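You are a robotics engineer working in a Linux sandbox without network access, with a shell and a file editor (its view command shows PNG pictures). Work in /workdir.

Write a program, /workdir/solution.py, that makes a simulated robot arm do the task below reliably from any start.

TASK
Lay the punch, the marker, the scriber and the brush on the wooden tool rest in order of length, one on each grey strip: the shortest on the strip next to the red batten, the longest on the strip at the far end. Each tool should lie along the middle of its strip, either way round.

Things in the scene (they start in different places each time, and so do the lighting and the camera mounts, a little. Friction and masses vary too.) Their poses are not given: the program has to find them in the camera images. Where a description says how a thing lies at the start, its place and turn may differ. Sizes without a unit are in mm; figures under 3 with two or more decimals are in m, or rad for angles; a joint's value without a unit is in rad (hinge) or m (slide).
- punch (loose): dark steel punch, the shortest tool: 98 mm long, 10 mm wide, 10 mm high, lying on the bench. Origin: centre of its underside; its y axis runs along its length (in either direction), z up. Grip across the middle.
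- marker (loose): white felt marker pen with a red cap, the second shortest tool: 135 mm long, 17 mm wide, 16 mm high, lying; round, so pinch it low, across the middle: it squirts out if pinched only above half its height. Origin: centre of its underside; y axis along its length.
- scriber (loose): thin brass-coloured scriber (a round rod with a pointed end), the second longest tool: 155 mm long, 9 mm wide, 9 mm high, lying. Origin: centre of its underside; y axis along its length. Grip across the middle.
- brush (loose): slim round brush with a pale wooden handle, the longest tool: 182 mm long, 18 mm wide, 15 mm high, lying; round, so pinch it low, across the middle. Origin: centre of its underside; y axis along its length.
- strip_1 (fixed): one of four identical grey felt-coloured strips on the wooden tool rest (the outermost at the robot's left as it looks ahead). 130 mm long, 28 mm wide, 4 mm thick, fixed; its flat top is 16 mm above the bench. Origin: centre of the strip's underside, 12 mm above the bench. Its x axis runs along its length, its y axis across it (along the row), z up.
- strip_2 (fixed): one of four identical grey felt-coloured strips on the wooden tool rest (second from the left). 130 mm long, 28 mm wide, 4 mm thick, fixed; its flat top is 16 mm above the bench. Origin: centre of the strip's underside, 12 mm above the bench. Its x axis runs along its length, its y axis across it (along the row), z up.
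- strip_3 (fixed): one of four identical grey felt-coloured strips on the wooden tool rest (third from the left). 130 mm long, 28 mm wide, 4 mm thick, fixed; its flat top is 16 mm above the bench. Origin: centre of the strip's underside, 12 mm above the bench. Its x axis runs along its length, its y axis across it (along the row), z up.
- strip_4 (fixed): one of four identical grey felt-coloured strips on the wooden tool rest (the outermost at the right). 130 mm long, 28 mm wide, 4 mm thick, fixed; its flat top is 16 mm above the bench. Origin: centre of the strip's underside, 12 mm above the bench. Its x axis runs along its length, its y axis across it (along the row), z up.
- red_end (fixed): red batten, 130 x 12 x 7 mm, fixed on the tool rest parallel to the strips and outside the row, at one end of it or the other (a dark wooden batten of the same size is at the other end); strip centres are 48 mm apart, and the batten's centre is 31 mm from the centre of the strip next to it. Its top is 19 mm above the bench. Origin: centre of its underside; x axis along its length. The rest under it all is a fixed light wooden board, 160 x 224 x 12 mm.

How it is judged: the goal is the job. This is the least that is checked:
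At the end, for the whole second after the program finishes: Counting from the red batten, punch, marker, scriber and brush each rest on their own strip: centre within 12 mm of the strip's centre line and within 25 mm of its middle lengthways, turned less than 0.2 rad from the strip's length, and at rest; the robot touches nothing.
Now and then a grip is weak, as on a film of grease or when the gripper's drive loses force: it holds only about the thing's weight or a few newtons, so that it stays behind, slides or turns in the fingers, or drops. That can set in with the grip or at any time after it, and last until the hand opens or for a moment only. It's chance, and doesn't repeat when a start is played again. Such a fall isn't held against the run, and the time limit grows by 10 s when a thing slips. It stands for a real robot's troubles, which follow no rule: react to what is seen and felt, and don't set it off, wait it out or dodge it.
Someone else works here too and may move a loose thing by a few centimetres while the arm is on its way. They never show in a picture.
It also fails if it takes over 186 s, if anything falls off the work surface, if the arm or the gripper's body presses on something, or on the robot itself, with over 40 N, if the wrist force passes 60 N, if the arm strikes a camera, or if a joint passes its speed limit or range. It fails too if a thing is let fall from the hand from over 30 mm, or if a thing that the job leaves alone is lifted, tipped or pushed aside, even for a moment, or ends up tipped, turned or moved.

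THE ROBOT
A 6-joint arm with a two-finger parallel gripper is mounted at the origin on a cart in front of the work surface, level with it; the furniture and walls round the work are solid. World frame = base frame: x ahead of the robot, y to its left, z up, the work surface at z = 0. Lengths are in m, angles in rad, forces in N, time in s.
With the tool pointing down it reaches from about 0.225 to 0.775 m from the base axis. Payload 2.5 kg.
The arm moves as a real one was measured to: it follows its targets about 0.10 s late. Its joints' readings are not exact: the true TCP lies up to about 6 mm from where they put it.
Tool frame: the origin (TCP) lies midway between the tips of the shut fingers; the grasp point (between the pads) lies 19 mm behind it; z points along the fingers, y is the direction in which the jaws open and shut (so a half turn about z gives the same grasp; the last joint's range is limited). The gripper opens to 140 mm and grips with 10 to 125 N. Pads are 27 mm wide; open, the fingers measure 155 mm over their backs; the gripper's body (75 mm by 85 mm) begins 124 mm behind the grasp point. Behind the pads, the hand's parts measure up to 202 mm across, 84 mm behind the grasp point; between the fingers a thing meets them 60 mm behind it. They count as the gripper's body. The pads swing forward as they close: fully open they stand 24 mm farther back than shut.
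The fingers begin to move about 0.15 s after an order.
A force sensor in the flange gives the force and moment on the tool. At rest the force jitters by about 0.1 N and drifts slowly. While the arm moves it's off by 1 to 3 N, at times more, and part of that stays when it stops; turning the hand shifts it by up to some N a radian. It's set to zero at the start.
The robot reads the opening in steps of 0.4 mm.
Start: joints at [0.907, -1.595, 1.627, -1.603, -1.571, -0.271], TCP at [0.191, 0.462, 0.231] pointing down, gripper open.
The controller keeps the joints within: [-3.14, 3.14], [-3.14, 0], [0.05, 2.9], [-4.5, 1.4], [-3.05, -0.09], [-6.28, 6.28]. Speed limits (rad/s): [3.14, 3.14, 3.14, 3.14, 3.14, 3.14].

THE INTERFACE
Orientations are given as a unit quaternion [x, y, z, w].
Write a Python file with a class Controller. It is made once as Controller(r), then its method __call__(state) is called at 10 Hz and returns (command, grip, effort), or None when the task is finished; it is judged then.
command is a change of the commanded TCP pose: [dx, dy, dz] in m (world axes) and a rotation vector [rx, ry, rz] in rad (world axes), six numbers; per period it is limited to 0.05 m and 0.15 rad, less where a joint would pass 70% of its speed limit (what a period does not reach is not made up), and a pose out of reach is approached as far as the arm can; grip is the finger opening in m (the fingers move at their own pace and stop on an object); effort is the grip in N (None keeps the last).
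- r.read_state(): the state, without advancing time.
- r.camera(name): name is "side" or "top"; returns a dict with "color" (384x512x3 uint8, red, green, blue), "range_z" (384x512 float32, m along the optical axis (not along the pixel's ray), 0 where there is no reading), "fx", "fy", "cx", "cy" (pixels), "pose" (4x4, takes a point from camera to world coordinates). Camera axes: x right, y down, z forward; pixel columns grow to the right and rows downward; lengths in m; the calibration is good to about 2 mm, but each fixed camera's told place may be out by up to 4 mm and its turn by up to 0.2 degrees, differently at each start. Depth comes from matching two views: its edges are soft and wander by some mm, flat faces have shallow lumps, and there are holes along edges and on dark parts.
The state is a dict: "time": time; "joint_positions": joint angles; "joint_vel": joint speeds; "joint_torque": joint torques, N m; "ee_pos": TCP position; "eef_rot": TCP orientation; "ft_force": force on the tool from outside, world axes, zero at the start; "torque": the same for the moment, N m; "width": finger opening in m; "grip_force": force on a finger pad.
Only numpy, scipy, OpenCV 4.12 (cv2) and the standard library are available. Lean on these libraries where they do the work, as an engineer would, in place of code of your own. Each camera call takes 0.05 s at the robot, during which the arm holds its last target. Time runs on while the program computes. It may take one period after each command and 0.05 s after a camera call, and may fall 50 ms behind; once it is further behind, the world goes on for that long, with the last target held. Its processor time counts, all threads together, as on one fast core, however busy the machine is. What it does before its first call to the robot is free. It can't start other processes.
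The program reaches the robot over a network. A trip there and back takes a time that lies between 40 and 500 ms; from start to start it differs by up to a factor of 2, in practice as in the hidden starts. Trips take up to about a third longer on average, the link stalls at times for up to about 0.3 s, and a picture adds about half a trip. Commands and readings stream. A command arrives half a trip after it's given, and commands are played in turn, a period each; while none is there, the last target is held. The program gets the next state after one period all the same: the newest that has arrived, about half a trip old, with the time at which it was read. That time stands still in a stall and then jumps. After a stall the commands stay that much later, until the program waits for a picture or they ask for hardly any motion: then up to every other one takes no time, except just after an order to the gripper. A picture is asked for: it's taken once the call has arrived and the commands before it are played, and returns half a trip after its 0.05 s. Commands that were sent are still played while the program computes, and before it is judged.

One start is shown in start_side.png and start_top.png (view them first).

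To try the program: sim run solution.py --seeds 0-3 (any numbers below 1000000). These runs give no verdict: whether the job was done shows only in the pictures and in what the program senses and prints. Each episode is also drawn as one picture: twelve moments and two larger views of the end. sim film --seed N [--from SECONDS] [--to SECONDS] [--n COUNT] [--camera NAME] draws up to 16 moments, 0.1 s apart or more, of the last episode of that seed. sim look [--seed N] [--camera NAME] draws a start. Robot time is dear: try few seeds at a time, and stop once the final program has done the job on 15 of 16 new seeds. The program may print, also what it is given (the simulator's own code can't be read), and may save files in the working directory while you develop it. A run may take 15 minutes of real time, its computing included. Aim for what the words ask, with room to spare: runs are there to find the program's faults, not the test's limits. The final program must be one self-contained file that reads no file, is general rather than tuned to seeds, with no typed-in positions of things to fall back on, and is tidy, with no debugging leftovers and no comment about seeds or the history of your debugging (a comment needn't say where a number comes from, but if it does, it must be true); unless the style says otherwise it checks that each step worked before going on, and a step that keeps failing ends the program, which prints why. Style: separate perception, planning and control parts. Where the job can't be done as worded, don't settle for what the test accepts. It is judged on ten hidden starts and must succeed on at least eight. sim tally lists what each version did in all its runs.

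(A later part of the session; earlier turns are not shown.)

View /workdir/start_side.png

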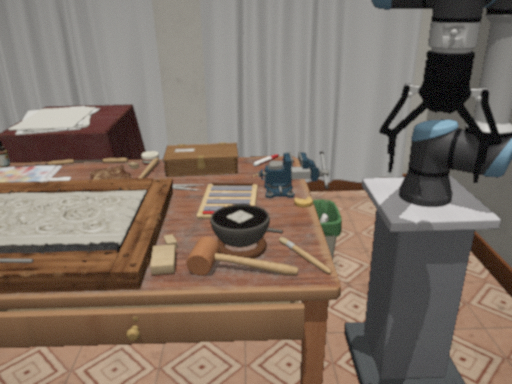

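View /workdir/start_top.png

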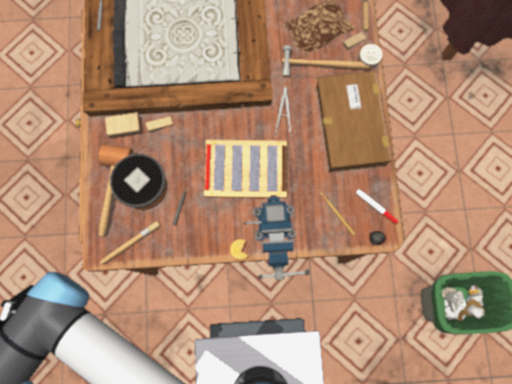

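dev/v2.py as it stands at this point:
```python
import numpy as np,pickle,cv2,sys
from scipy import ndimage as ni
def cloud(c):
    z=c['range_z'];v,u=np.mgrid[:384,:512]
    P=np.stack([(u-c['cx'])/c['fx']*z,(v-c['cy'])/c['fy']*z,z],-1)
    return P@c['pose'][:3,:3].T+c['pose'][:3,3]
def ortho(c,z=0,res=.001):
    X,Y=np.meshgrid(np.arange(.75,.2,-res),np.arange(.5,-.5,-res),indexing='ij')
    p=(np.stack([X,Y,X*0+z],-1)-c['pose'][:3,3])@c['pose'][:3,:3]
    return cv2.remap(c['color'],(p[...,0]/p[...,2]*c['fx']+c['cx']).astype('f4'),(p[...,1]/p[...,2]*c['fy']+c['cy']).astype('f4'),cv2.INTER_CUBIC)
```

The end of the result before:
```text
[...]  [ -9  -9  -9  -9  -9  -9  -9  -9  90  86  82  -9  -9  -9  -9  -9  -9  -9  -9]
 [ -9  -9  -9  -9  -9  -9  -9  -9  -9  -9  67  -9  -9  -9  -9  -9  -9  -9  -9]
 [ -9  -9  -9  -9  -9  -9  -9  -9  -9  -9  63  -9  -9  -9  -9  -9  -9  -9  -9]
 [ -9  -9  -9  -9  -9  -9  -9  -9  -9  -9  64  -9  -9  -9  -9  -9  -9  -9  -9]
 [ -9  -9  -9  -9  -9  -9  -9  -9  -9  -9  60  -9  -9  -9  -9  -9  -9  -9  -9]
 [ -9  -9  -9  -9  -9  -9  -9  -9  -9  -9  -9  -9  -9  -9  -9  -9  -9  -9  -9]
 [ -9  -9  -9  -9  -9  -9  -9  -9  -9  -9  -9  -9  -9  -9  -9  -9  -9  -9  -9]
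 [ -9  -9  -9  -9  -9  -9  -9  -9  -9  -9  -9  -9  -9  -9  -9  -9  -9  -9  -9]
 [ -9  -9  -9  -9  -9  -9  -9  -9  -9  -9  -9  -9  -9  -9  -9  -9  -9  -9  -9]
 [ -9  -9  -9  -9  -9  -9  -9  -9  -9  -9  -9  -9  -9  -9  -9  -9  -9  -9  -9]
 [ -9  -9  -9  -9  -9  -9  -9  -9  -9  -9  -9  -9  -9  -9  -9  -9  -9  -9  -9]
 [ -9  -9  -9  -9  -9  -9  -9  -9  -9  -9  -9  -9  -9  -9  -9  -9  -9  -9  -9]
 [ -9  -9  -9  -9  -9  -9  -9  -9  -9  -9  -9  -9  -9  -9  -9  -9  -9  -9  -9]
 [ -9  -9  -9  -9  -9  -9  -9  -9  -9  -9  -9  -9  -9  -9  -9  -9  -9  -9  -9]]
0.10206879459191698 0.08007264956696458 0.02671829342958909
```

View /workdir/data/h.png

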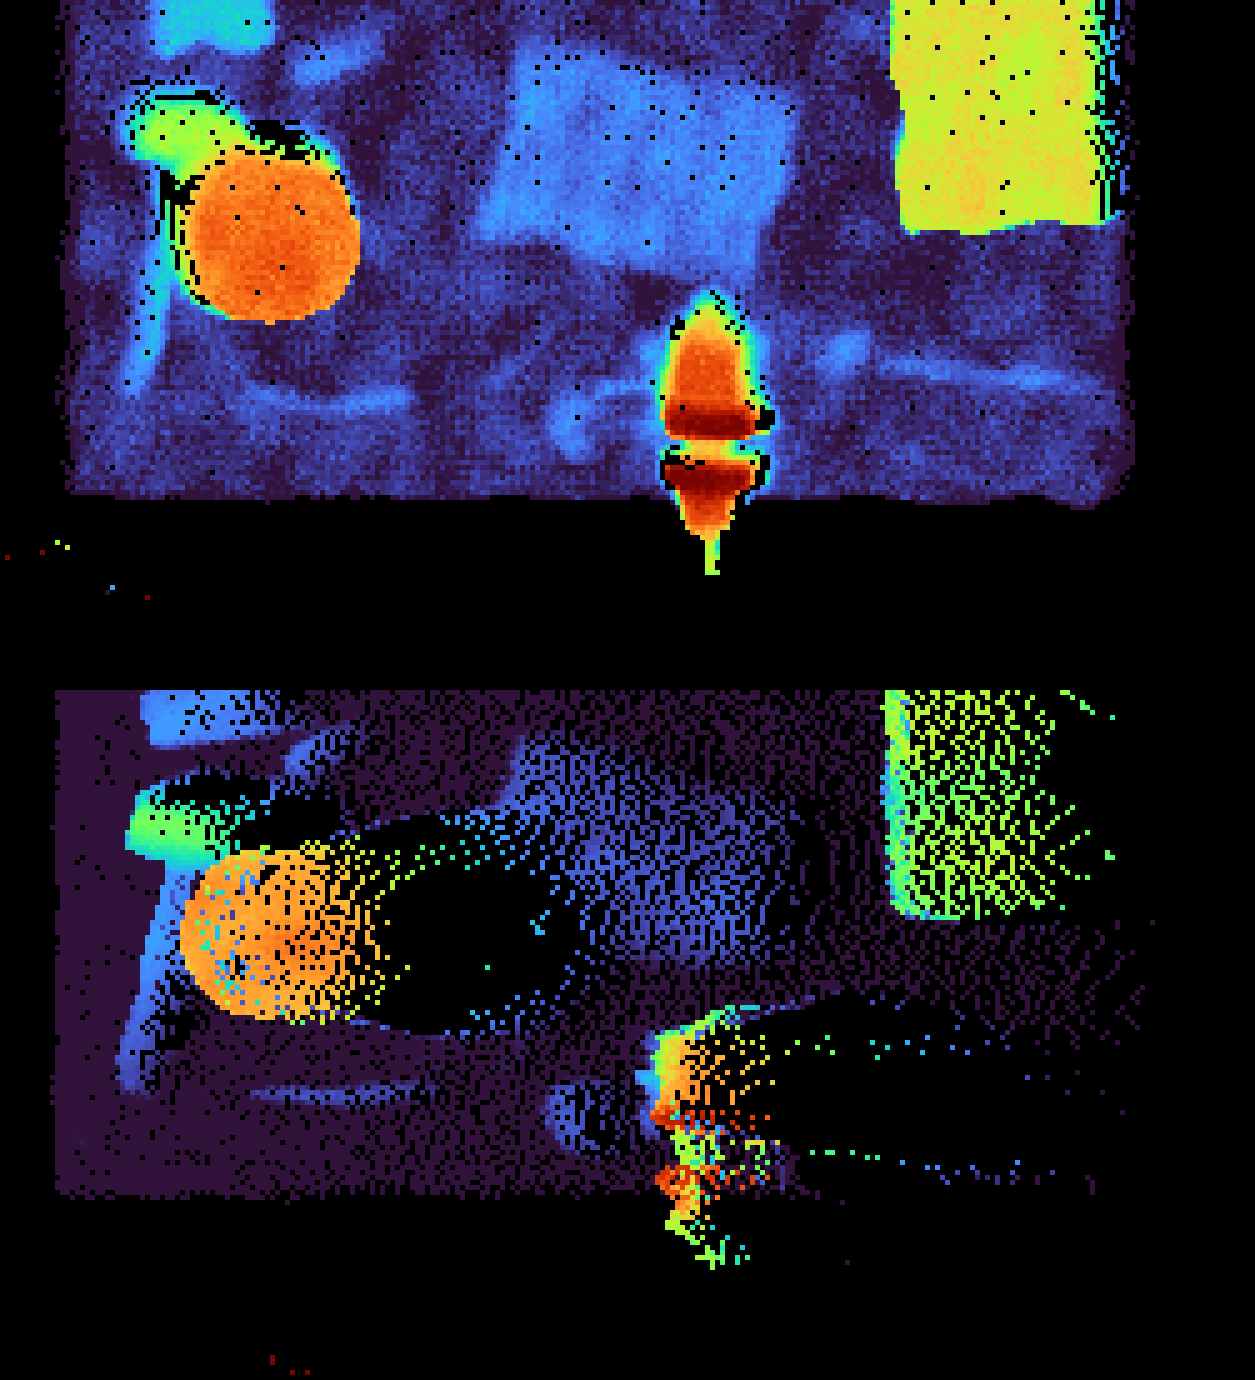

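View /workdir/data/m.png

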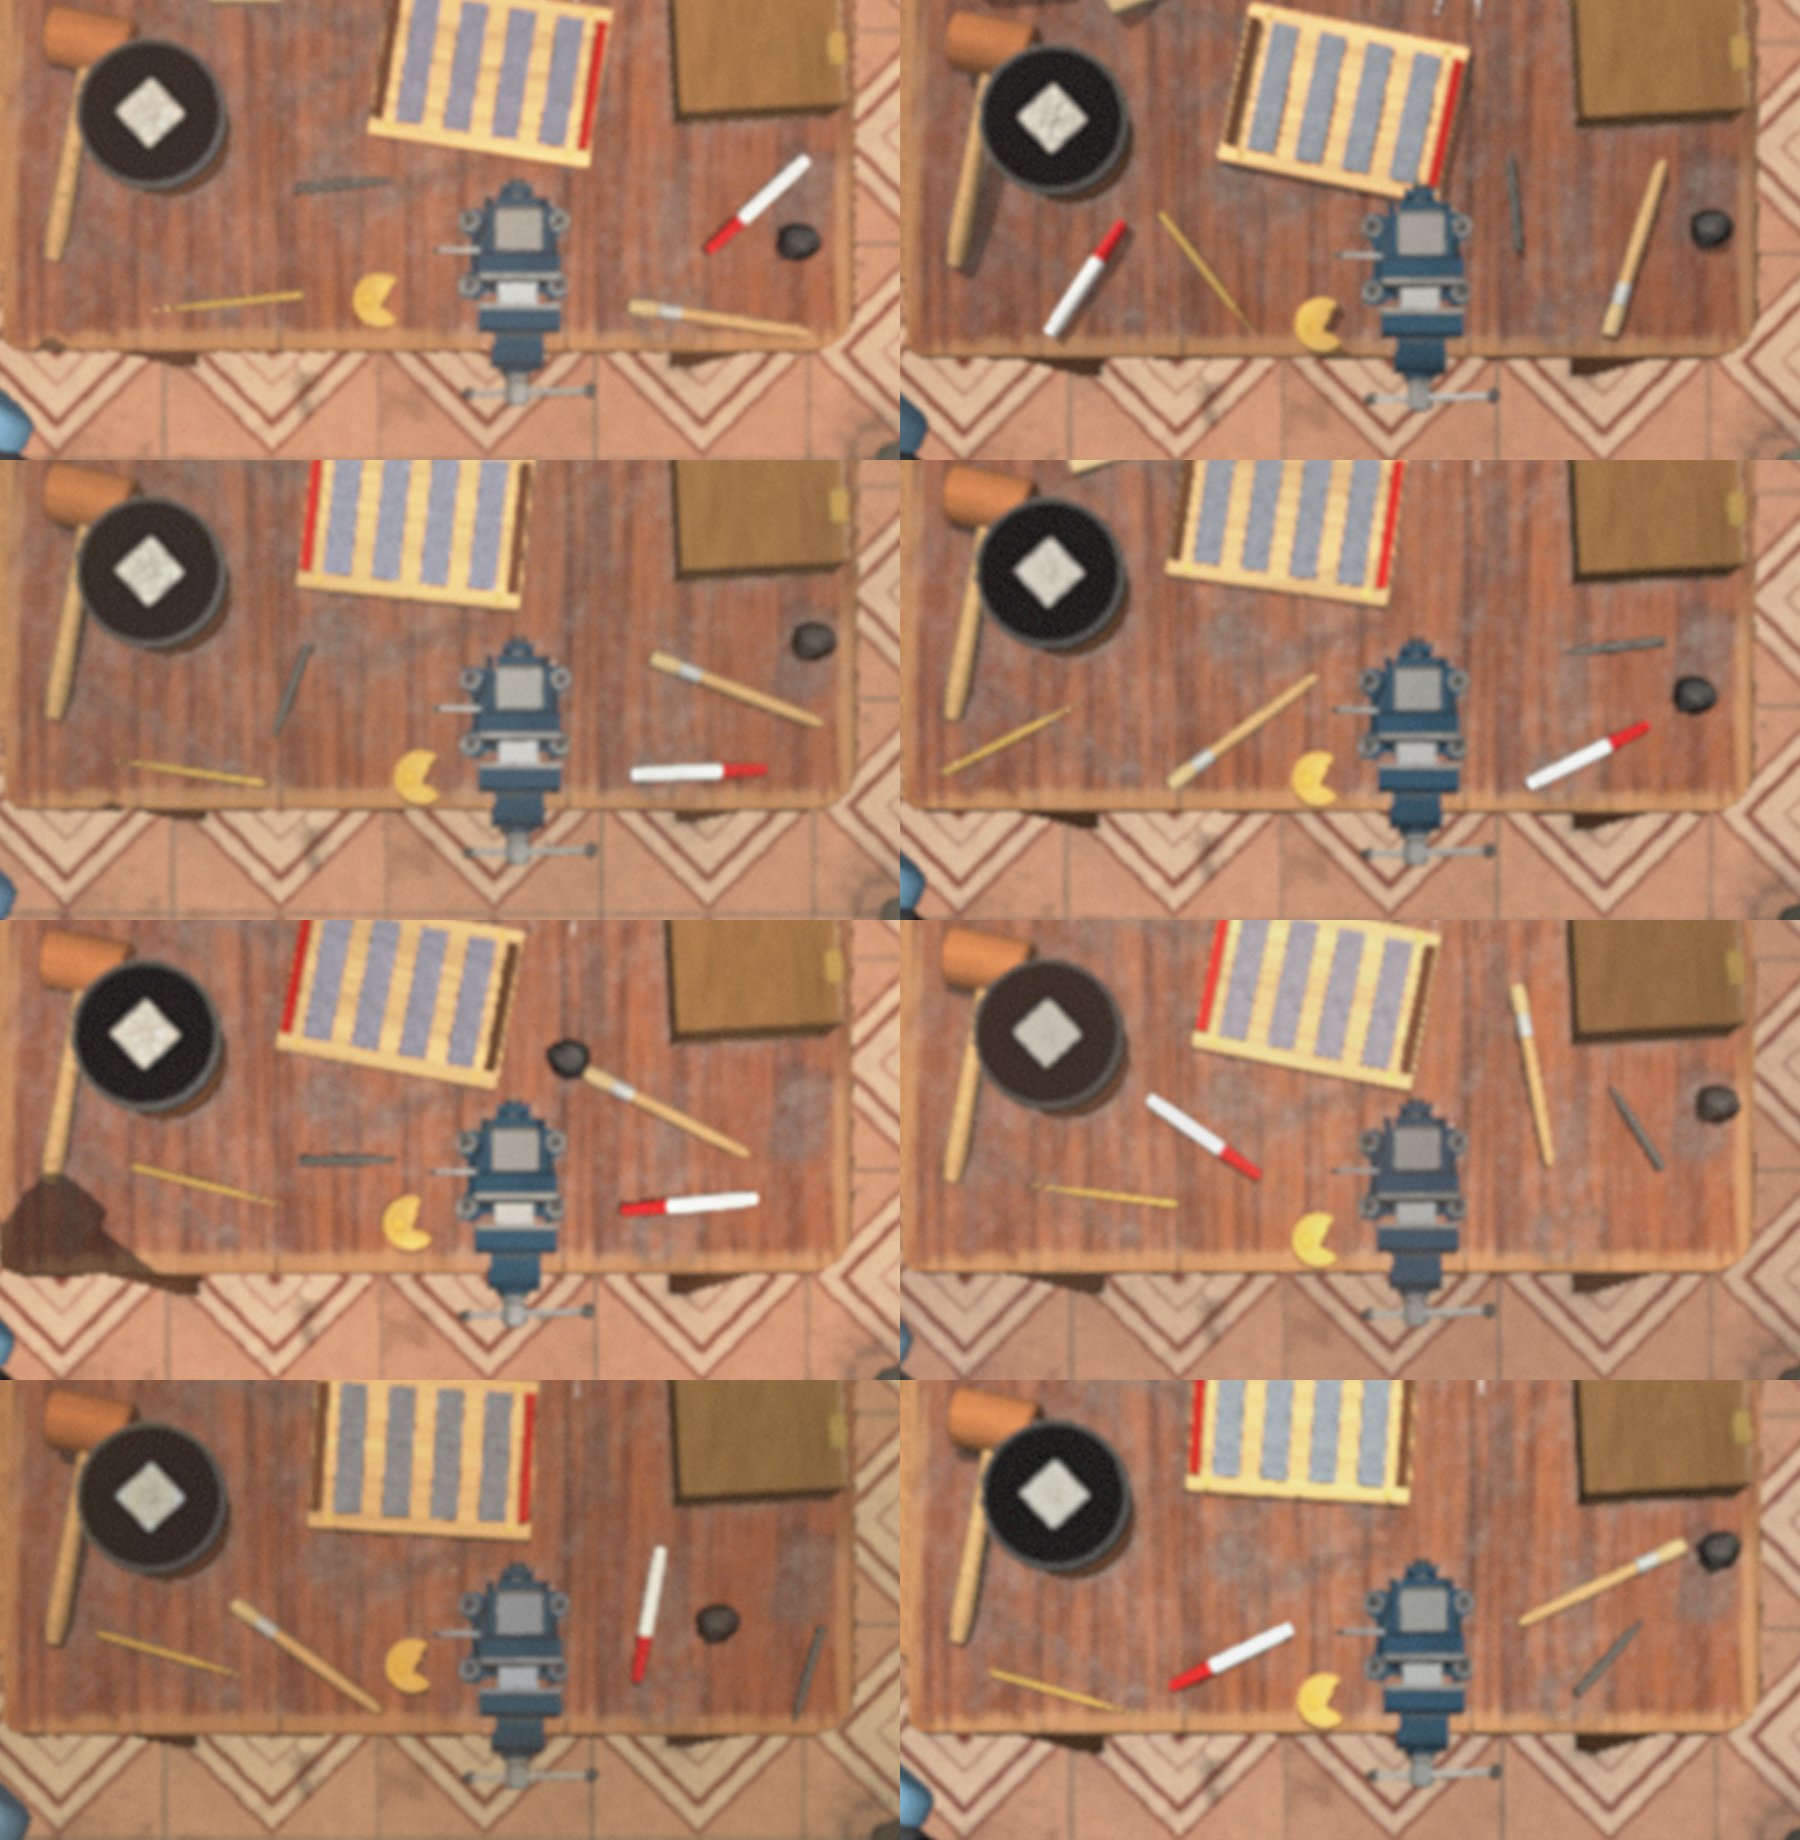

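```bash
cd /workdir; cat > dev/t.py <<'E'
import sys;sys.path.insert(0,'dev')
from v2 import *
np.set_printoptions(linewidth=220,precision=2,suppress=True)
# rough ends in the mosaic (px), first end = cap/bristle/blunt
ends={10:dict(p=((295,189),(392,182)),m=((706,250),(808,158)),s=((302,295),(148,311)),b=((629,305),(810,333))),
11:dict(p=((1520,253),(1511,153)),m=((1124,223),(1048,335)),s=((1161,213),(1255,335)),b=((1610,336),(1663,159))),
12:dict(p=((309,644),(276,737)),m=((767,770),(631,775)),s=((266,783),(112,761)),b=((651,658),(823,723))),
13:dict(p=((1665,643),(1567,652)),m=((1649,726),(1527,784)),s=((943,773),(1082,704)),b=((1170,785),(1317,677))),
14:dict(p=((299,1160),(397,1160)),m=((620,1210),(759,1198)),s=((132,1167),(283,1205)),b=((586,1074),(749,1155))),
15:dict(p=((1662,1170),(1610,1086)),m=((1260,1177),(1147,1098)),s=((1178,1204),(1023,1185)),b=((1518,984),(1550,1165))),
16:dict(p=((822,1627),(796,1721)),m=((637,1683),(661,1546)),s=((98,1634),(246,1678)),b=((232,1604),(380,1711))),
17:dict(p=((1575,1695),(1642,1622)),m=((1170,1688),(1294,1628)),s=((990,1672),(1139,1714)),b=((1686,1545),(1520,1622)))}
rows=[];acc={k:[] for k in 'pmsb'}
for i,e in ends.items():
    im=ortho(pickle.load(open(f'data/cap{i}.pkl','rb'))['top'][0],0.005)
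    off=np.array([50-900*(i%2),60-460*((i-10)//2)]);r=[]
    for k,(a,b) in e.items():
        a=a+off;b=b+off;c=(a+b)/2;u=(b-a)/np.linalg.norm(b-a)
        M=np.array([[u[0],-u[1],0],[u[1],u[0],0]]);M[:,2]=c-M[:,:2]@[110,25]
        p=cv2.warpAffine(im,M,(221,51),flags=cv2.INTER_LINEAR|cv2.WARP_INVERSE_MAP);r.append(p);acc[k].append(p)
    rows.append(np.hstack(r))
rows.append(np.hstack([np.mean(acc[k],0).astype('u1') for k in 'pmsb']))
cv2.imwrite('data/m.png',cv2.resize(np.vstack(rows)[...,::-1],None,fx=2,fy=2))
for k,segs in dict(p=[(80,130)],m=[(50,80),(100,170)],s=[(45,150)],b=[(25,45),(55,68),(85,180)]).items():
    for a,b in segs:
        print(k,a,b);print(np.array([p[24:27,a:b].mean((0,1)) for p in acc[k]]).astype(int).T)
        print(' prof',np.mean(acc[k],0)[11:40:2,a:b].mean(1).astype(int).T)
print('bg',np.array([np.median(np.vstack([acc[k][i][:8] for k in 'pmsb']).reshape(-1,3),0) for i in range(8)]).T)
E
python3 dev/t.py
```

View /workdir/data/m.png

```text
p 80 130
[[119  99 112 112 116 122 109 118]
 [106  94 103 105 108 112  95 112]
 [ 95  87  93  97 100 101  82 102]]
 prof [[162 162 160 151 136 121 113 113 116 123 135 148 157 160 160]
 [110 110 108 104  99  97 100 105 105 102 102 105 107 108 108]
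 [ 85  85  84  82  80  83  90  95  95  90  86  85  85  85  84]]
m 50 80
[[226 192 211 223 236 232 204 233]
 [ 53  41  58  47  53  65  52  49]
 [ 52  42  54  47  52  59  47  49]]
 prof [[157 154 149 151 165 187 208 220 222 211 190 169 159 158 160]
 [105 102  94  81  66  55  52  52  55  60  73  89 102 109 112]
 [ 80  78  72  63  54  49  49  50  52  55  63  72  82  87  89]]
m 100 170
[[243 230 237 242 246 237 231 241]
 [242 229 238 242 246 237 227 242]
 [237 224 234 241 244 236 213 242]]
 prof [[156 153 155 170 197 222 234 239 239 232 213 186 166 159 158]
 [106 107 119 150 189 219 233 238 238 230 205 165 130 114 111]
 [ 83  86 104 139 180 212 228 234 234 224 196 152 113  93  89]]
s 45 150
[[199 189 195 193 202 215 178 212]
 [155 150 157 155 158 173 136 170]
 [ 90  85  90  88  90  98  75  94]]
 prof [[159 159 157 156 160 174 192 199 189 169 156 154 156 157 157]
 [110 109 108 109 116 133 151 158 148 129 113 107 107 108 109]
 [ 86  86  85  84  82  84  88  89  86  82  82  84  86  86  86]]
b 25 45
[[223 209 215 224 223 233 202 231]
 [192 178 187 200 193 210 167 208]
 [139 131 137 146 140 150 115 150]]
 prof [[160 161 168 182 201 215 221 220 214 199 180 161 152 152 155]
 [112 116 128 147 168 183 191 192 186 171 151 129 114 109 108]
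 [ 90  91  97 108 122 132 138 139 134 124 110  96  88  86  86]]
b 55 68
[[213 201 199 211 217 225 188 218]
 [205 197 197 210 212 224 177 218]
 [193 190 188 202 201 217 160 208]]
 prof [[161 161 164 170 183 199 209 210 199 180 159 147 147 153 158]
 [108 111 123 143 169 192 205 206 195 174 146 120 107 106 108]
 [ 83  88 103 128 157 180 194 196 185 164 135 107  89  84  86]]
b 85 180
[[223 216 216 220 226 232 202 230]
 [178 172 174 178 181 193 154 191]
 [121 119 120 122 123 131 101 129]]
 prof [[162 162 163 172 190 210 221 222 211 190 166 151 151 158 164]
 [109 109 113 125 145 165 177 179 168 149 126 110 104 107 111]
 [ 84  84  85  91 102 113 121 121 115 102  89  80  79  82  85]]
bg [[167. 145. 164. 163. 171. 178. 152. 169.]
 [112.  98. 118. 111. 116. 121.  98. 117.]
 [ 88.  77.  94.  89.  91.  92.  73.  93.]]
```

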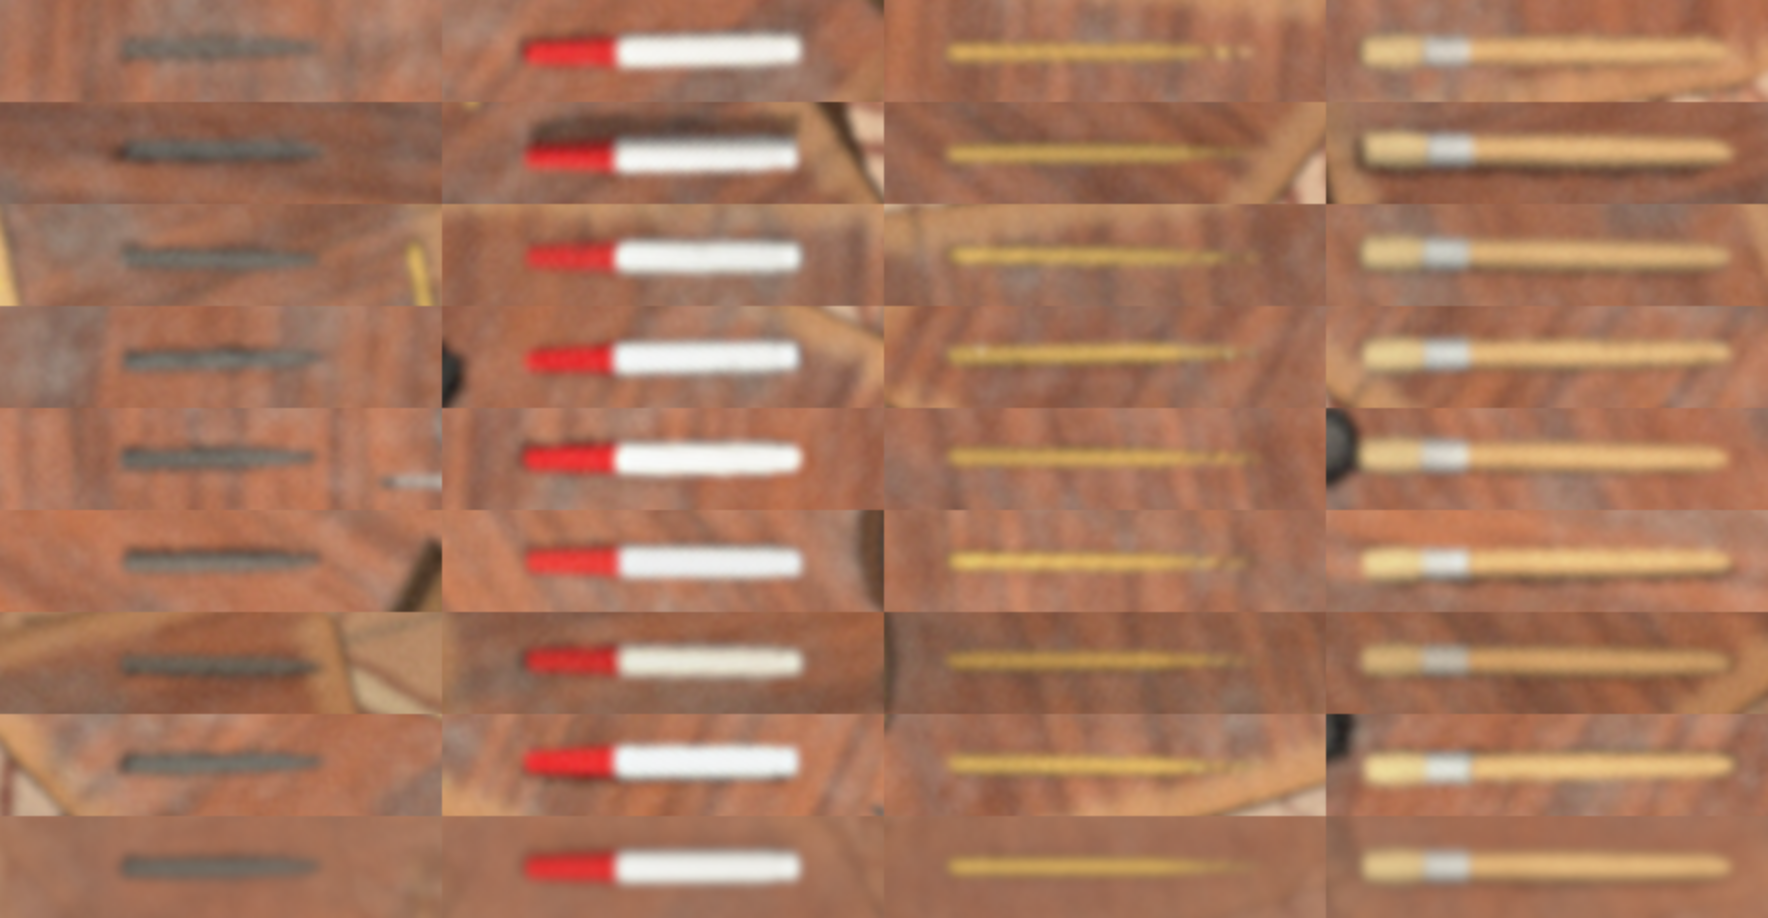

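```bash
cd /workdir; cat > dev/exp1.py <<'E'
import numpy as np, pickle
from scipy.spatial.transform import Rotation as R
def down(yaw): return R.from_euler('z',yaw)*R.from_euler('x',np.pi)
def W(a,b):
    f=lambda p:np.array([.75-(p[1]-400)/1e3,.5-(p[0]-850)/1e3])
    a,b=f(a),f(b);d=b-a;y=np.arctan2(d[1],d[0]);return (a+b)/2,(y+np.pi/2)%np.pi-np.pi/2
class Controller:
    def __init__(s,r):
        s.r=r;s.st=r.read_state();s.p=s.st['ee_pos'].copy();s.R=R.from_quat(s.st['eef_rot']);s.g=.14;s.e=20;s.log=[];s.pics=[];s.gen=s.run()
    def __call__(s,st):
        s.st=st;s.log.append((st,s.p.copy(),s.g))
        o=next(s.gen,None)
        if o is None: pickle.dump((s.log,s.pics),open('/workdir/data/exp1.pkl','wb'))
        return o
    def step(s,p=None,Q=None):
        p=s.p if p is None else p;Q=s.R if Q is None else Q
        c=np.r_[p-s.p,(Q*s.R.inv()).as_rotvec()];s.p=np.array(p);s.R=Q;return c,s.g,s.e
    def move(s,p,Q=None,v=.3):
        Q=s.R if Q is None else Q
        p0,R0=s.p.copy(),s.R;rv=(Q*R0.inv()).as_rotvec();p=np.array(p)
        n=int(max(np.linalg.norm(p-p0)/v,np.linalg.norm(rv)/1.2,.25)*15)+1
        for i in range(1,n+1):
            t=i/n;t=t*t*(3-2*t);yield s.step(p0+t*(p-p0),R.from_rotvec(rv*t)*R0)
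    def wait(s,n):
        for _ in range(n): yield s.step()
    def pic(s):
        yield from s.wait(2)
        s.pics.append((s.r.camera('top'),s.r.camera('side'),s.r.read_state(),s.p.copy()))
    def run(s):
        yield from s.pic()
        T=[W((943,773),(1082,704)),W((1665,643),(1567,652)),W((1649,726),(1527,784)),W((1170,785),(1317,677))]
        s.g=.045
        for c,y in T:
            yield from s.move([*c,.16],down(y))
            yield from s.move([*c,.04]);yield from s.pic()
            if c is not T[-1][0]: yield from s.move([*c,.16])
        yield from s.move([*c,.012]);yield from s.wait(6)
        f0=s.st['ft_force'][2]
        while s.st['ft_force'][2]-f0<5 and s.p[2]>-.012: yield s.step(s.p-[0,0,.0004])
        yield from s.wait(5)
        z=s.st['ee_pos'][2]
        yield from s.move([*c,z+.003]);yield from s.wait(3)
        s.g=0;s.e=25;yield from s.wait(15)
        yield from s.move([*c,.045]);yield from s.pic()
        yield from s.move([.64,.085,.045],down(-.12));yield from s.pic()
        yield from s.move([.64,.085,.026]);yield from s.pic()
        f0=s.st['ft_force'][2]
        while s.st['ft_force'][2]-f0<4 and s.p[2]>.005: yield s.step(s.p-[0,0,.0004])
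        yield from s.wait(5)
        yield from s.move([.64,.085,s.st['ee_pos'][2]+.001])
        s.g=.035;yield from s.wait(10)
        yield from s.move([.64,.085,.06]);yield from s.pic()
        s.g=0
        yield from s.move([.5,.15,.06],R.from_euler('x',.5)*down(0));yield from s.pic()
        s.g=.045
        yield from s.move([.5,.15,.03],R.from_euler('y',.5)*down(0));yield from s.pic()
        yield from s.move([.35,.35,.2],down(0));yield from s.pic()
E
sim run dev/exp1.py --seeds 13; python3 - <<'E'
import pickle,numpy as np,cv2
np.set_printoptions(precision=4,suppress=True,linewidth=200)
log,pics=pickle.load(open('data/exp1.pkl','rb'))
for i,(st,p,g) in enumerate(log):
    if p[2]<.03: print(i,round(st['time'],2),(p*1e3).round(1),(st['ee_pos']*1e3).round(1),st['ft_force'].round(1),g,round(st['width'],4),round(st['grip_force'],1))
im=[cv2.resize(p[0]['color'][60:310,70:430,::-1],None,fx=1.4,fy=1.4) for p in pics]
print(len(im));cv2.imwrite('data/m.png',np.vstack([np.hstack(im[i*3:i*3+3]) for i in range(4)]))
E
```

View /workdir/data/m.png

```text
seed 13: ran (45.59 s)
  peaks (forces smoothed over 0.04 s; joint_speed as a share of its limit): {'wrist_N': 44.21, 'joint_speed': 0.35}; upsets: ['punch was moved 32 mm at 3.5 s']
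seed 13 drawn, picture: /workdir/pics/film_19_13.png
1 run
145 18.66 [419.  106.5  26. ] [419.  106.5  40. ] [5.5 2.2 0.7] 0.045 0.045 0.0
146 18.75 [419.  106.5  16.4] [419.1 106.5  39.4] [5.6 2.2 1.2] 0.045 0.045 0.0
147 18.85 [419.  106.5  12. ] [419.2 106.5  35. ] [6.  1.8 1.6] 0.045 0.045 0.0
148 18.96 [419.  106.5  12. ] [419.  106.5  26.9] [5.5 1.3 0.3] 0.045 0.045 0.0
149 19.06 [419.  106.5  12. ] [419.  106.5  18.8] [ 5.9  2.3 -0.2] 0.045 0.045 0.0
150 19.14 [419.  106.5  12. ] [418.9 106.5  14. ] [ 6.   2.4 -0.2] 0.045 0.045 0.0
151 19.21 [419.  106.5  12. ] [418.8 106.5  12.4] [5.9 2.2 0.3] 0.045 0.045 0.0
152 19.34 [419.  106.5  12. ] [419.  106.5  12. ] [5.8 2.3 0.4] 0.045 0.045 0.0
153 19.46 [419.  106.5  12. ] [419.  106.5  12. ] [5.8 2.3 0.6] 0.045 0.045 0.0
154 19.56 [419.  106.5  11.6] [419.  106.5  12. ] [6.  2.2 0.4] 0.045 0.045 0.0
155 19.62 [419.  106.5  11.2] [419.  106.5  12. ] [6.1 2.2 0.5] 0.045 0.045 0.0
156 19.74 [419.  106.5  10.8] [419.  106.5  12. ] [5.6 2.4 0.6] 0.045 0.045 0.0
157 19.86 [419.  106.5  10.4] [419.  106.5  11.8] [5.6 2.1 0.8] 0.045 0.045 0.0
158 19.95 [419.  106.5  10. ] [419.  106.5  11.4] [5.7 2.3 0.7] 0.045 0.045 0.0
159 20.03 [419.  106.5   9.6] [419.  106.5  11.1] [5.8 2.5 0.4] 0.045 0.045 0.0
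160 20.16 [419.  106.5   9.2] [419.  106.5  10.6] [5.7 2.1 0.7] 0.045 0.045 0.0
161 20.23 [419.  106.5   8.8] [419.  106.5  10.3] [5.7 2.  0.6] 0.045 0.045 0.0
162 20.35 [419.  106.5   8.4] [419.  106.5   9.8] [6.1 2.2 0.4] 0.045 0.045 0.0
163 20.45 [419.  106.5   8. ] [419.  106.5   9.4] [6.1 2.  0.5] 0.045 0.045 0.0
164 20.56 [419.  106.5   7.6] [419.  106.5   8.9] [6.3 2.  0.5] 0.045 0.045 0.0
165 20.63 [419.  106.5   7.2] [419.  106.5   8.7] [5.9 2.  0.5] 0.045 0.045 0.0
166 20.75 [419.  106.5   6.8] [419.  106.5   8.2] [6.2 1.5 0.5] 0.045 0.045 0.0
167 20.85 [419.  106.5   6.4] [419.  106.5   7.8] [6.  2.  0.5] 0.045 0.045 0.0
168 20.93 [419.  106.5   6. ] [419.  106.5   7.5] [6.3 2.  0.5] 0.045 0.045 0.0
169 21.05 [419.  106.5   5.6] [419.  106.5   7. ] [5.7 1.9 0.4] 0.045 0.045 0.0
170 21.12 [419.  106.5   5.2] [419.  106.5   6.7] [5.9 2.  0.6] 0.045 0.045 0.0
171 21.25 [419.  106.5   4.8] [419.  106.5   6.2] [6.  2.2 0.5] 0.045 0.045 0.0
172 21.36 [419.  106.5   4.4] [419.  106.5   5.8] [5.9 2.2 0.4] 0.045 0.045 0.0
173 21.43 [419.  106.5   4. ] [419.  106.5   5.5] [5.9 2.1 0.8] 0.045 0.045 0.0
174 21.51 [419.  106.5   3.6] [419.  106.5   5.2] [6.1 2.1 0.6] 0.045 0.045 0.0
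175 21.51 [419.  106.5   3.2] [419.  106.5   5.2] [6.1 2.1 0.6] 0.045 0.045 0.0
176 21.51 [419.  106.5   2.8] [419.  106.5   5.2] [6.1 2.1 0.6] 0.045 0.045 0.0
177 21.86 [419.  106.5   2.4] [419.6 106.6   4.6] [ 2.7  2.3 12.8] 0.045 0.045 6.1
178 21.94 [419.  106.5   2.4] [419.6 106.6   4.6] [ 2.8  2.4 13.3] 0.045 0.045 6.3
179 22.05 [419.  106.5   2.4] [419.7 106.6   4.4] [ 1.8  2.4 17.7] 0.045 0.045 8.5
180 22.15 [419.  106.5   2.4] [419.9 106.6   4.2] [ 0.9  2.  22.3] 0.045 0.045 10.8
181 22.24 [419.  106.5   2.4] [420.1 106.6   4.1] [-0.3  2.3 26.6] 0.045 0.045 12.9
182 22.36 [419.  106.5   2.4] [420.4 106.7   3.9] [-1.2  2.6 30.9] 0.045 0.045 15.1
183 22.45 [419.  106.5   3.1] [420.5 106.7   3.9] [-1.5  2.7 31.2] 0.045 0.045 15.2
184 22.55 [419.  106.5   4.7] [420.5 106.7   3.9] [-1.4  2.4 31.1] 0.045 0.045 15.2
185 22.65 [419.  106.5   6.2] [420.5 106.7   3.9] [-0.9  2.2 29.4] 0.045 0.045 14.5
186 22.75 [419.  106.5   6.9] [420.2 106.7   4.3] [ 2.9  3.  18.8] 0.045 0.045 9.2
187 22.85 [419.  106.5   6.9] [419.7 106.6   5. ] [6.8 2.8 2.5] 0.045 0.045 0.9
188 22.94 [419.  106.5   6.9] [419.1 106.5   5.8] [6.1 2.4 0.2] 0.045 0.045 0.0
189 23.05 [419.  106.5   6.9] [419.  106.5   6.7] [ 6.   2.3 -0.1] 0.045 0.045 0.0
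190 23.07 [419.  106.5   6.9] [419.1 106.5   6.8] [ 6.3  2.4 -0.3] 0 0.045 0.0
191 23.26 [419.  106.5   6.9] [419.  106.5   6.9] [ 5.8  2.2 -0.3] 0 0.045 0.0
192 23.34 [419.  106.5   6.9] [419.  106.5   6.9] [ 5.8  2.  -0.2] 0 0.045 0.0
193 23.44 [419.  106.5   6.9] [419.  106.5   6.9] [ 5.9  2.1 -0.3] 0 0.045 0.0
194 23.54 [419.  106.5   6.9] [419.  106.5   6.9] [ 6.   2.2 -0.3] 0 0.037 0.0
195 23.64 [419.  106.5   6.9] [419.  106.5   6.9] [ 5.9  2.2 -0.1] 0 0.0121 0.0
196 23.71 [419.  106.5   6.9] [419.  106.5   6.9] [ 6.   2.  -0.2] 0 0.0004 0.0
197 23.71 [419.  106.5   6.9] [419.  106.5   6.9] [ 6.   2.  -0.2] 0 0.0004 0.0
198 23.94 [419.  106.5   6.9] [419.  106.5   6.9] [ 5.7  2.3 -0.3] 0 0.0 0.0
199 24.06 [419.  106.5   6.9] [419.  106.5   6.9] [ 6.   2.2 -0.3] 0 0.0 0.0
200 24.14 [419.  106.5   6.9] [419.  106.5   6.9] [ 5.7  2.  -0.3] 0 0.0 0.0
201 24.25 [419.  106.5   6.9] [419.  106.5   6.9] [ 5.8  2.  -0.2] 0 0.0 0.0
202 24.35 [419.  106.5   6.9] [419.  106.5   6.9] [ 5.8  2.3 -0.3] 0 0.0 0.0
203 24.45 [419.  106.5   6.9] [419.  106.5   6.9] [ 5.7  2.  -0.2] 0 0.0 0.0
204 24.53 [419.  106.5   6.9] [419.  106.5   6.9] [ 6.   2.1 -0.5] 0 0.0 0.0
205 24.64 [419.  106.5  12.9] [419.  106.5   6.9] [ 5.7  2.1 -0.4] 0 0.0 0.0
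206 24.73 [419.  106.5  26. ] [419.  106.5   6.9] [ 5.7  2.3 -0.3] 0 0.0 0.0
227 28.48 [640.  85.  29.] [640.1  85.   44.6] [2.9 3.2 0.7] 0 0.0 0.0
228 28.57 [640.  85.  26.] [640.1  85.   42.6] [2.9 3.5 1.2] 0 0.0 0.0
229 28.68 [640.  85.  26.] [640.1  85.   37.4] [3.3 2.8 0.8] 0 0.0 0.0
230 28.77 [640.  85.  26.] [640.   85.   31.6] [ 3.7  2.7 -0.3] 0 0.0 0.0
231 29.64 [640.   85.   25.6] [640.  85.  26.] [3.4 2.6 0.2] 0 0.0 0.0
232 29.77 [640.   85.   25.2] [640.  85.  26.] [3.6 2.9 0.3] 0 0.0 0.0
233 29.85 [640.   85.   24.8] [640.  85.  26.] [3.6 2.6 0.3] 0 0.0 0.0
234 29.94 [640.   85.   24.4] [640.   85.   25.8] [3.4 2.6 0.3] 0 0.0 0.0
235 30.06 [640.  85.  24.] [640.   85.   25.4] [3.3 2.8 0.3] 0 0.0 0.0
236 30.15 [640.   85.   23.6] [640.  85.  25.] [3.5 3.  0.1] 0 0.0 0.0
237 30.26 [640.   85.   23.2] [640.   85.   24.6] [3.5 2.8 0.3] 0 0.0 0.0
238 30.35 [640.   85.   22.8] [640.   85.   24.2] [3.3 2.8 0.3] 0 0.0 0.0
239 30.45 [640.   85.   22.4] [640.   85.   23.8] [3.4 2.7 0.4] 0 0.0 0.0
240 30.56 [640.  85.  22.] [640.   85.   23.4] [3.7 2.8 0.4] 0 0.0 0.0
241 30.65 [640.   85.   21.6] [640.  85.  23.] [3.3 2.7 0.5] 0 0.0 0.0
242 30.76 [640.   85.   21.2] [640.   85.   22.6] [3.4 2.6 0.5] 0 0.0 0.0
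243 30.85 [640.   85.   20.8] [640.   85.   22.2] [3.2 2.8 0.3] 0 0.0 0.0
244 30.95 [640.   85.   20.4] [640.   85.   21.8] [3.4 2.8 0.3] 0 0.0 0.0
245 31.07 [640.  85.  20.] [640.   85.   21.3] [3.6 2.6 0.6] 0 0.0 0.0
246 31.15 [640.   85.   19.6] [640.  85.  21.] [3.5 2.8 0.6] 0 0.0 0.0
247 31.27 [640.   85.   19.2] [640.   85.   20.5] [3.5 2.6 0.4] 0 0.0 0.0
248 31.33 [640.   85.   18.8] [640.   85.   20.3] [3.5 2.9 0.3] 0 0.0 0.0
249 31.46 [640.   85.   18.4] [640.   85.   19.8] [3.4 2.6 0.5] 0 0.0 0.0
250 31.56 [640.  85.  18.] [640.   85.   19.4] [3.4 2.7 0.6] 0 0.0 0.0
251 31.66 [640.   85.   17.6] [640.  85.  19.] [3.3 2.5 0.4] 0 0.0 0.0
252 31.75 [640.   85.   17.2] [640.   85.   18.6] [3.6 2.9 0.4] 0 0.0 0.0
253 31.84 [640.   85.   16.8] [640.   85.   18.2] [3.4 2.8 0.6] 0 0.0 0.0
254 31.97 [640.   85.   16.4] [640.   85.   17.7] [3.6 2.9 0.9] 0 0.0 0.0
255 32.05 [640.  85.  16.] [640.   85.   17.4] [3.8 2.7 0.6] 0 0.0 0.0
256 32.16 [640.   85.   15.6] [640.  85.  17.] [3.8 3.  0.5] 0 0.0 0.0
257 32.26 [640.   85.   15.2] [640.   85.   16.6] [3.6 2.5 0.6] 0 0.0 0.0
258 32.37 [640.   85.   14.8] [640.   85.   16.1] [3.5 2.9 0.6] 0 0.0 0.0
259 32.47 [640.   85.   14.4] [640.   85.   15.7] [3.6 2.8 0.4] 0 0.0 0.0
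260 32.57 [640.  85.  14.] [640.   85.   15.3] [3.7 3.1 1. ] 0 0.0 0.0
261 32.64 [640.   85.   13.6] [640.  85.  15.] [3.7 2.8 0.6] 0 0.0 0.0
262 32.77 [640.   85.   13.2] [640.   85.   14.5] [3.5 2.8 0.6] 0 0.0 0.0
263 32.85 [640.   85.   12.8] [640.   85.   14.2] [3.6 3.  0.4] 0 0.0 0.0
264 32.97 [640.   85.   12.4] [640.   85.   13.8] [3.2 3.  0.8] 0 0.0 0.0
265 33.06 [640.  85.  12.] [640.   85.   13.4] [3.6 2.8 0.8] 0 0.0 0.0
266 33.13 [640.   85.   11.6] [640.   85.   13.1] [3.4 3.2 0.6] 0 0.0 0.0
267 33.23 [640.   85.   11.2] [640.   85.   12.7] [3.4 3.1 0.8] 0 0.0 0.0
268 33.37 [640.   85.   10.8] [640.   85.   12.2] [3.5 2.8 0.4] 0 0.0 0.0
269 33.46 [640.   85.   10.4] [640.   85.   11.8] [3.3 2.8 0.5] 0 0.0 0.0
270 33.56 [640.  85.  10.] [640.   85.   11.4] [3.4 2.8 0.4] 0 0.0 0.0
271 33.65 [640.   85.    9.6] [640.  85.  11.] [3.3 2.7 0.2] 0 0.0 0.0
272 33.76 [640.   85.    9.2] [640.   85.   10.6] [3.5 2.8 0.5] 0 -0.0 0.1
273 33.86 [640.   85.    8.8] [640.   85.   10.2] [3.3 2.9 1. ] 0 -0.0 0.1
274 33.92 [640.   85.    8.4] [640.   85.    9.9] [3.3 3.1 0.8] 0 -0.0 0.1
275 34.07 [640.  85.   8.] [640.   85.    9.4] [3.6 2.8 0.7] 0 -0.0 0.1
276 34.12 [640.   85.    7.6] [640.   85.    9.1] [3.5 2.7 0.9] 0 -0.0 0.1
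277 34.25 [640.   85.    7.2] [640.   85.    8.6] [3.2 3.3 0.8] 0 -0.0 0.1
278 34.35 [640.   85.    6.8] [640.   85.    8.2] [3.1 3.1 0.7] 0 -0.0 0.1
279 34.46 [640.   85.    6.4] [640.1  85.    8.1] [0.2 3.1 7.3] 0 0.0 3.4
280 34.56 [640.   85.    6.4] [640.1  85.    8. ] [-2.6  3.1 12.3] 0 0.0 6.0
281 34.66 [640.   85.    6.4] [640.1  85.    7.9] [-5.3  3.1 17.8] 0 0.0 8.6
282 34.74 [640.   85.    6.4] [640.1  85.    7.8] [-7.8  3.1 22.2] 0 0.0 10.8
283 34.86 [640.   85.    6.4] [640.2  85.    7.8] [-8.3  3.1 23.1] 0 0.0 11.3
284 34.94 [640.   85.    6.4] [640.2  85.    7.9] [-8.3  3.1 23. ] 0 0.0 11.3
285 35.05 [640.   85.    6.8] [640.2  85.    7.9] [-8.3  3.1 23.1] 0 0.0 11.3
286 35.12 [640.   85.    7.6] [640.2  85.    7.9] [-8.2  3.2 22.9] 0 0.0 11.3
287 35.26 [640.   85.    8.5] [640.2  85.    7.9] [-8.2  3.1 22.8] 0 0.0 11.1
288 35.36 [640.   85.    8.9] [640.1  85.    7.9] [-5.7  3.  17.6] 0 0.0 8.6
289 35.45 [640.   85.    8.9] [640.  85.   8.] [-1.2  2.8  8.1] 0.035 0.0 4.0
290 35.56 [640.   85.    8.9] [640.   85.    8.3] [3.  3.1 0.2] 0.035 -0.0 0.1
291 35.67 [640.   85.    8.9] [640.   85.    8.7] [3.1 3.  0.3] 0.035 -0.0 0.1
292 35.76 [640.   85.    8.9] [640.   85.    8.8] [3.2 2.9 0.1] 0.035 -0.0 0.1
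293 35.85 [640.   85.    8.9] [639.8  83.4   8.8] [ 0.7 -7.4  1.3] 0.035 0.0083 24.1
294 35.96 [640.   85.    8.9] [639.8  83.4   8.8] [ 1.  -6.9  1.3] 0.035 0.0087 24.1
295 36.06 [640.   85.    8.9] [639.8  83.4   8.8] [ 0.9 -6.8  1.2] 0.035 0.0087 24.1
296 36.16 [640.   85.    8.9] [639.9  83.4   8.8] [ 1.1 -6.6  1.2] 0.035 0.0087 24.1
297 36.26 [640.   85.    8.9] [639.9  83.4   8.8] [ 1.  -6.9  1.2] 0.035 0.0087 24.1
298 36.35 [640.   85.    8.9] [639.9  83.4   8.8] [ 0.9 -6.8  1.2] 0.035 0.0087 24.1
299 36.45 [640.   85.   16.8] [639.8  83.4   8.8] [ 1.2 -6.8  1.3] 0.035 0.0087 24.1
12
```

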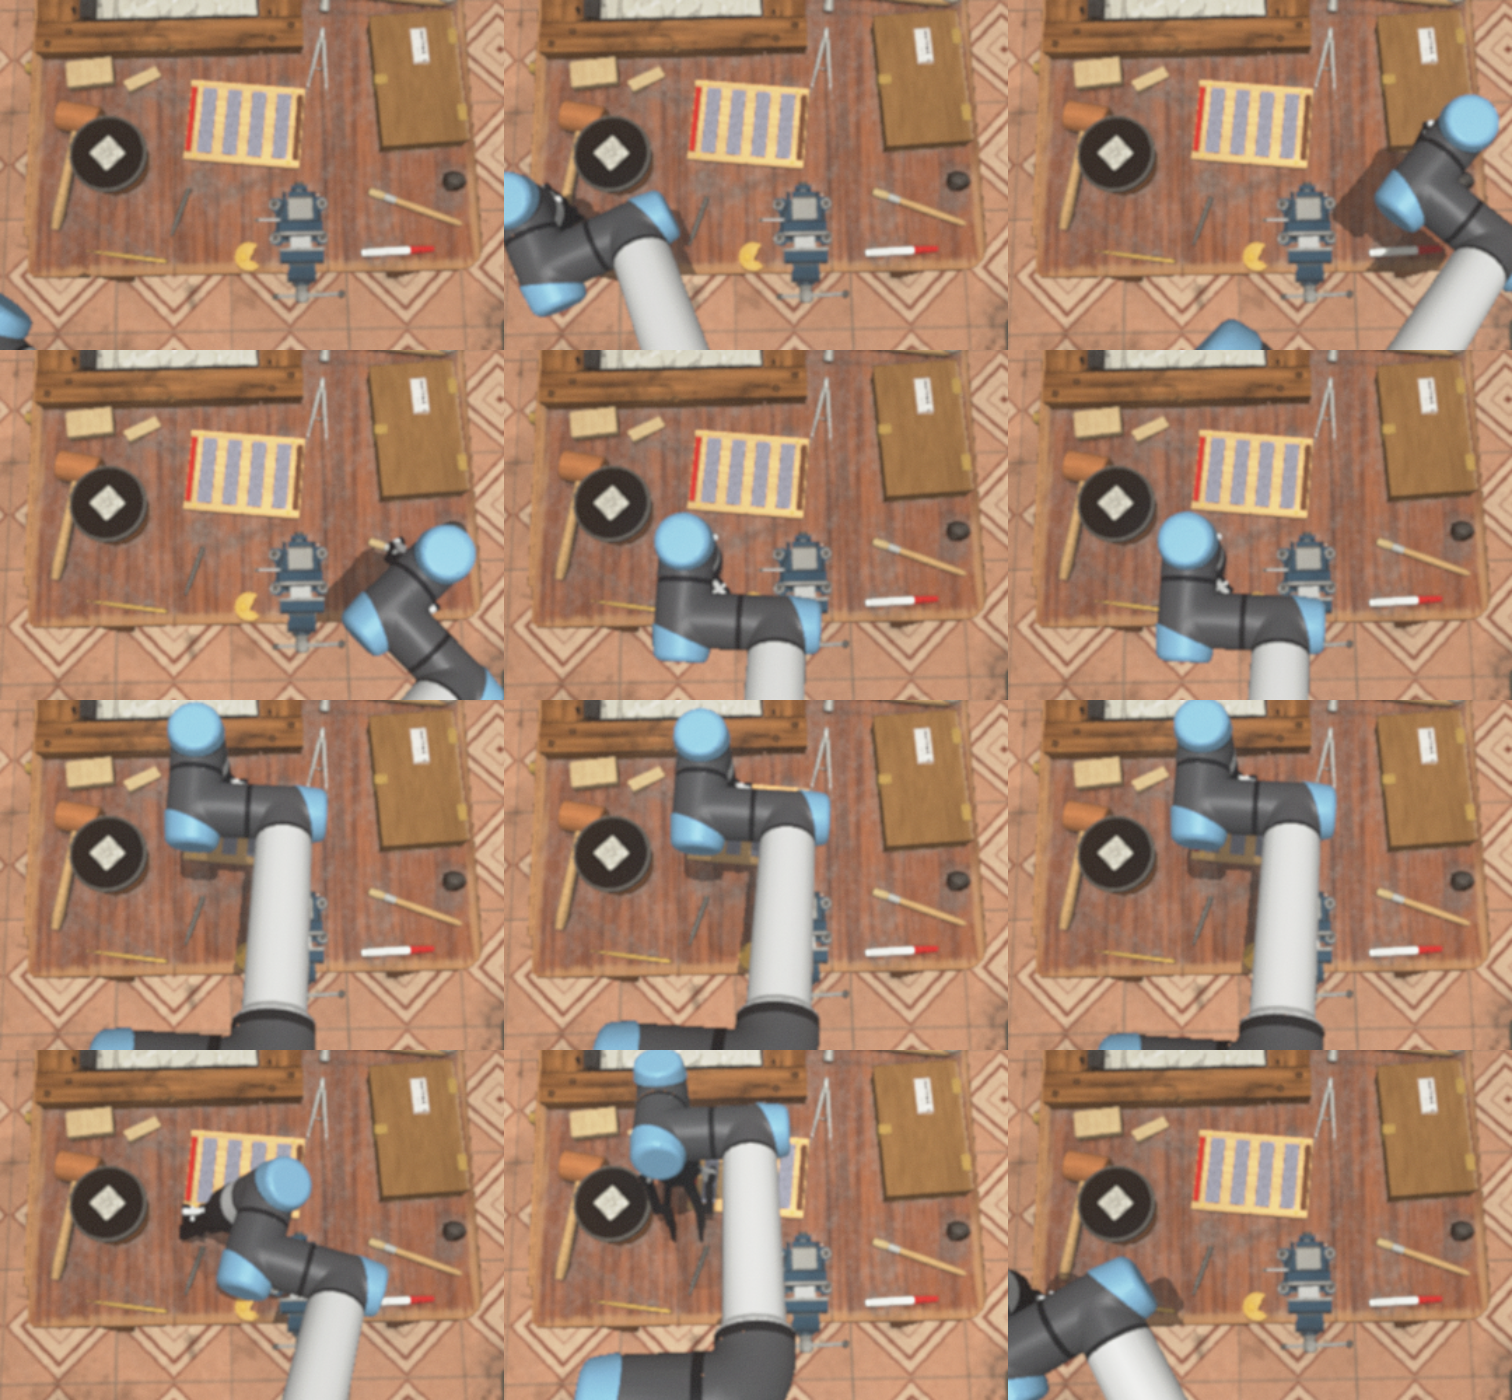

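```bash
cd /workdir; python3 - <<'E'
import pickle,numpy as np,cv2
np.set_printoptions(precision=3,suppress=True,linewidth=200)
log,pics=pickle.load(open('data/exp1.pkl','rb'))
for i,(st,p,g) in enumerate(log):
    if (i>299 and np.linalg.norm(st['ft_force'])>9) or 3.2<st['time']<3.7: print(i,round(st['time'],2),st['ee_pos'],st['ft_force'].round(1),st['width'])
def crop(c,p,w=45,h=60,s=5):
    q=(p-c['pose'][:3,3])@c['pose'][:3,:3];u=int(q[0]/q[2]*c['fx']+c['cx']);v=int(q[1]/q[2]*c['fy']+c['cy'])
    print(q[2]/c['fx']/s*1000,'mm/px')
    return cv2.resize(cv2.getRectSubPix(c['color'],(2*w,2*h),(u,v))[...,::-1],None,fx=s,fy=s,interpolation=cv2.INTER_CUBIC)
a=[crop(pics[1][1],pics[1][3]+[0,0,.1]),crop(pics[2][1],pics[2][3]+[0,0,.1]),crop(pics[0][1],pics[0][3]+[0,0,.1]),crop(pics[10][0],pics[10][3])]
cv2.imwrite('data/m.png',np.hstack(a))
E
```

View /workdir/data/m.png

```text
26 3.27 [0.366 0.363 0.175] [4.2 2.6 1. ] 0.044982
27 3.38 [0.376 0.358 0.172] [ 4.7  2.4 -0.3] 0.044982
28 3.48 [0.383 0.354 0.169] [4.2 3.9 0.2] 0.044982
29 3.58 [0.391 0.349 0.167] [ 6.2  2.7 -0.3] 0.044982
30 3.67 [0.397 0.346 0.165] [ 5.8  1.9 -0. ] 0.044982
302 36.76 [0.639 0.083 0.011] [ 14.6  -5.9 -43.8] 0.009072
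0.42339258309402605 mm/px
0.6700070776678592 mm/px
0.3405670583755399 mm/px
0.5255729725577437 mm/px
```

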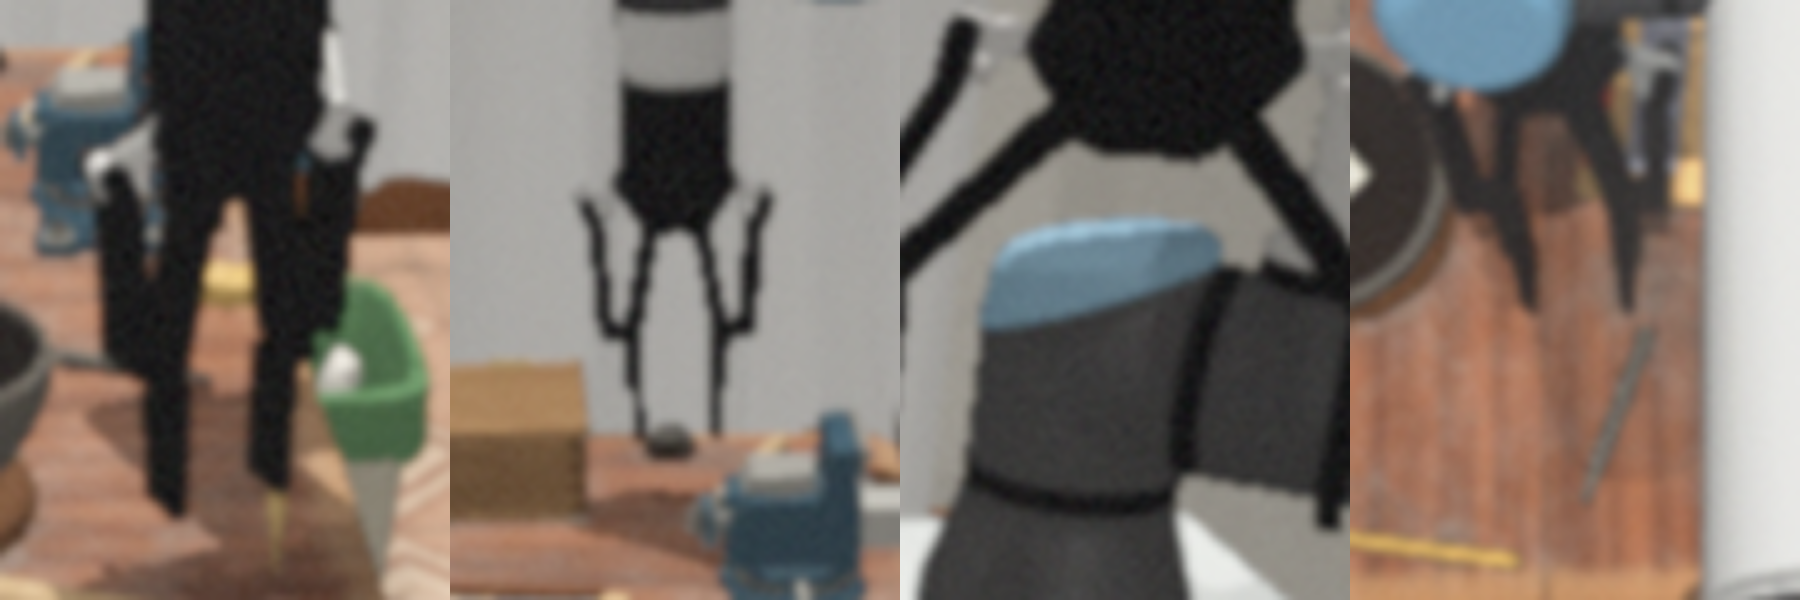

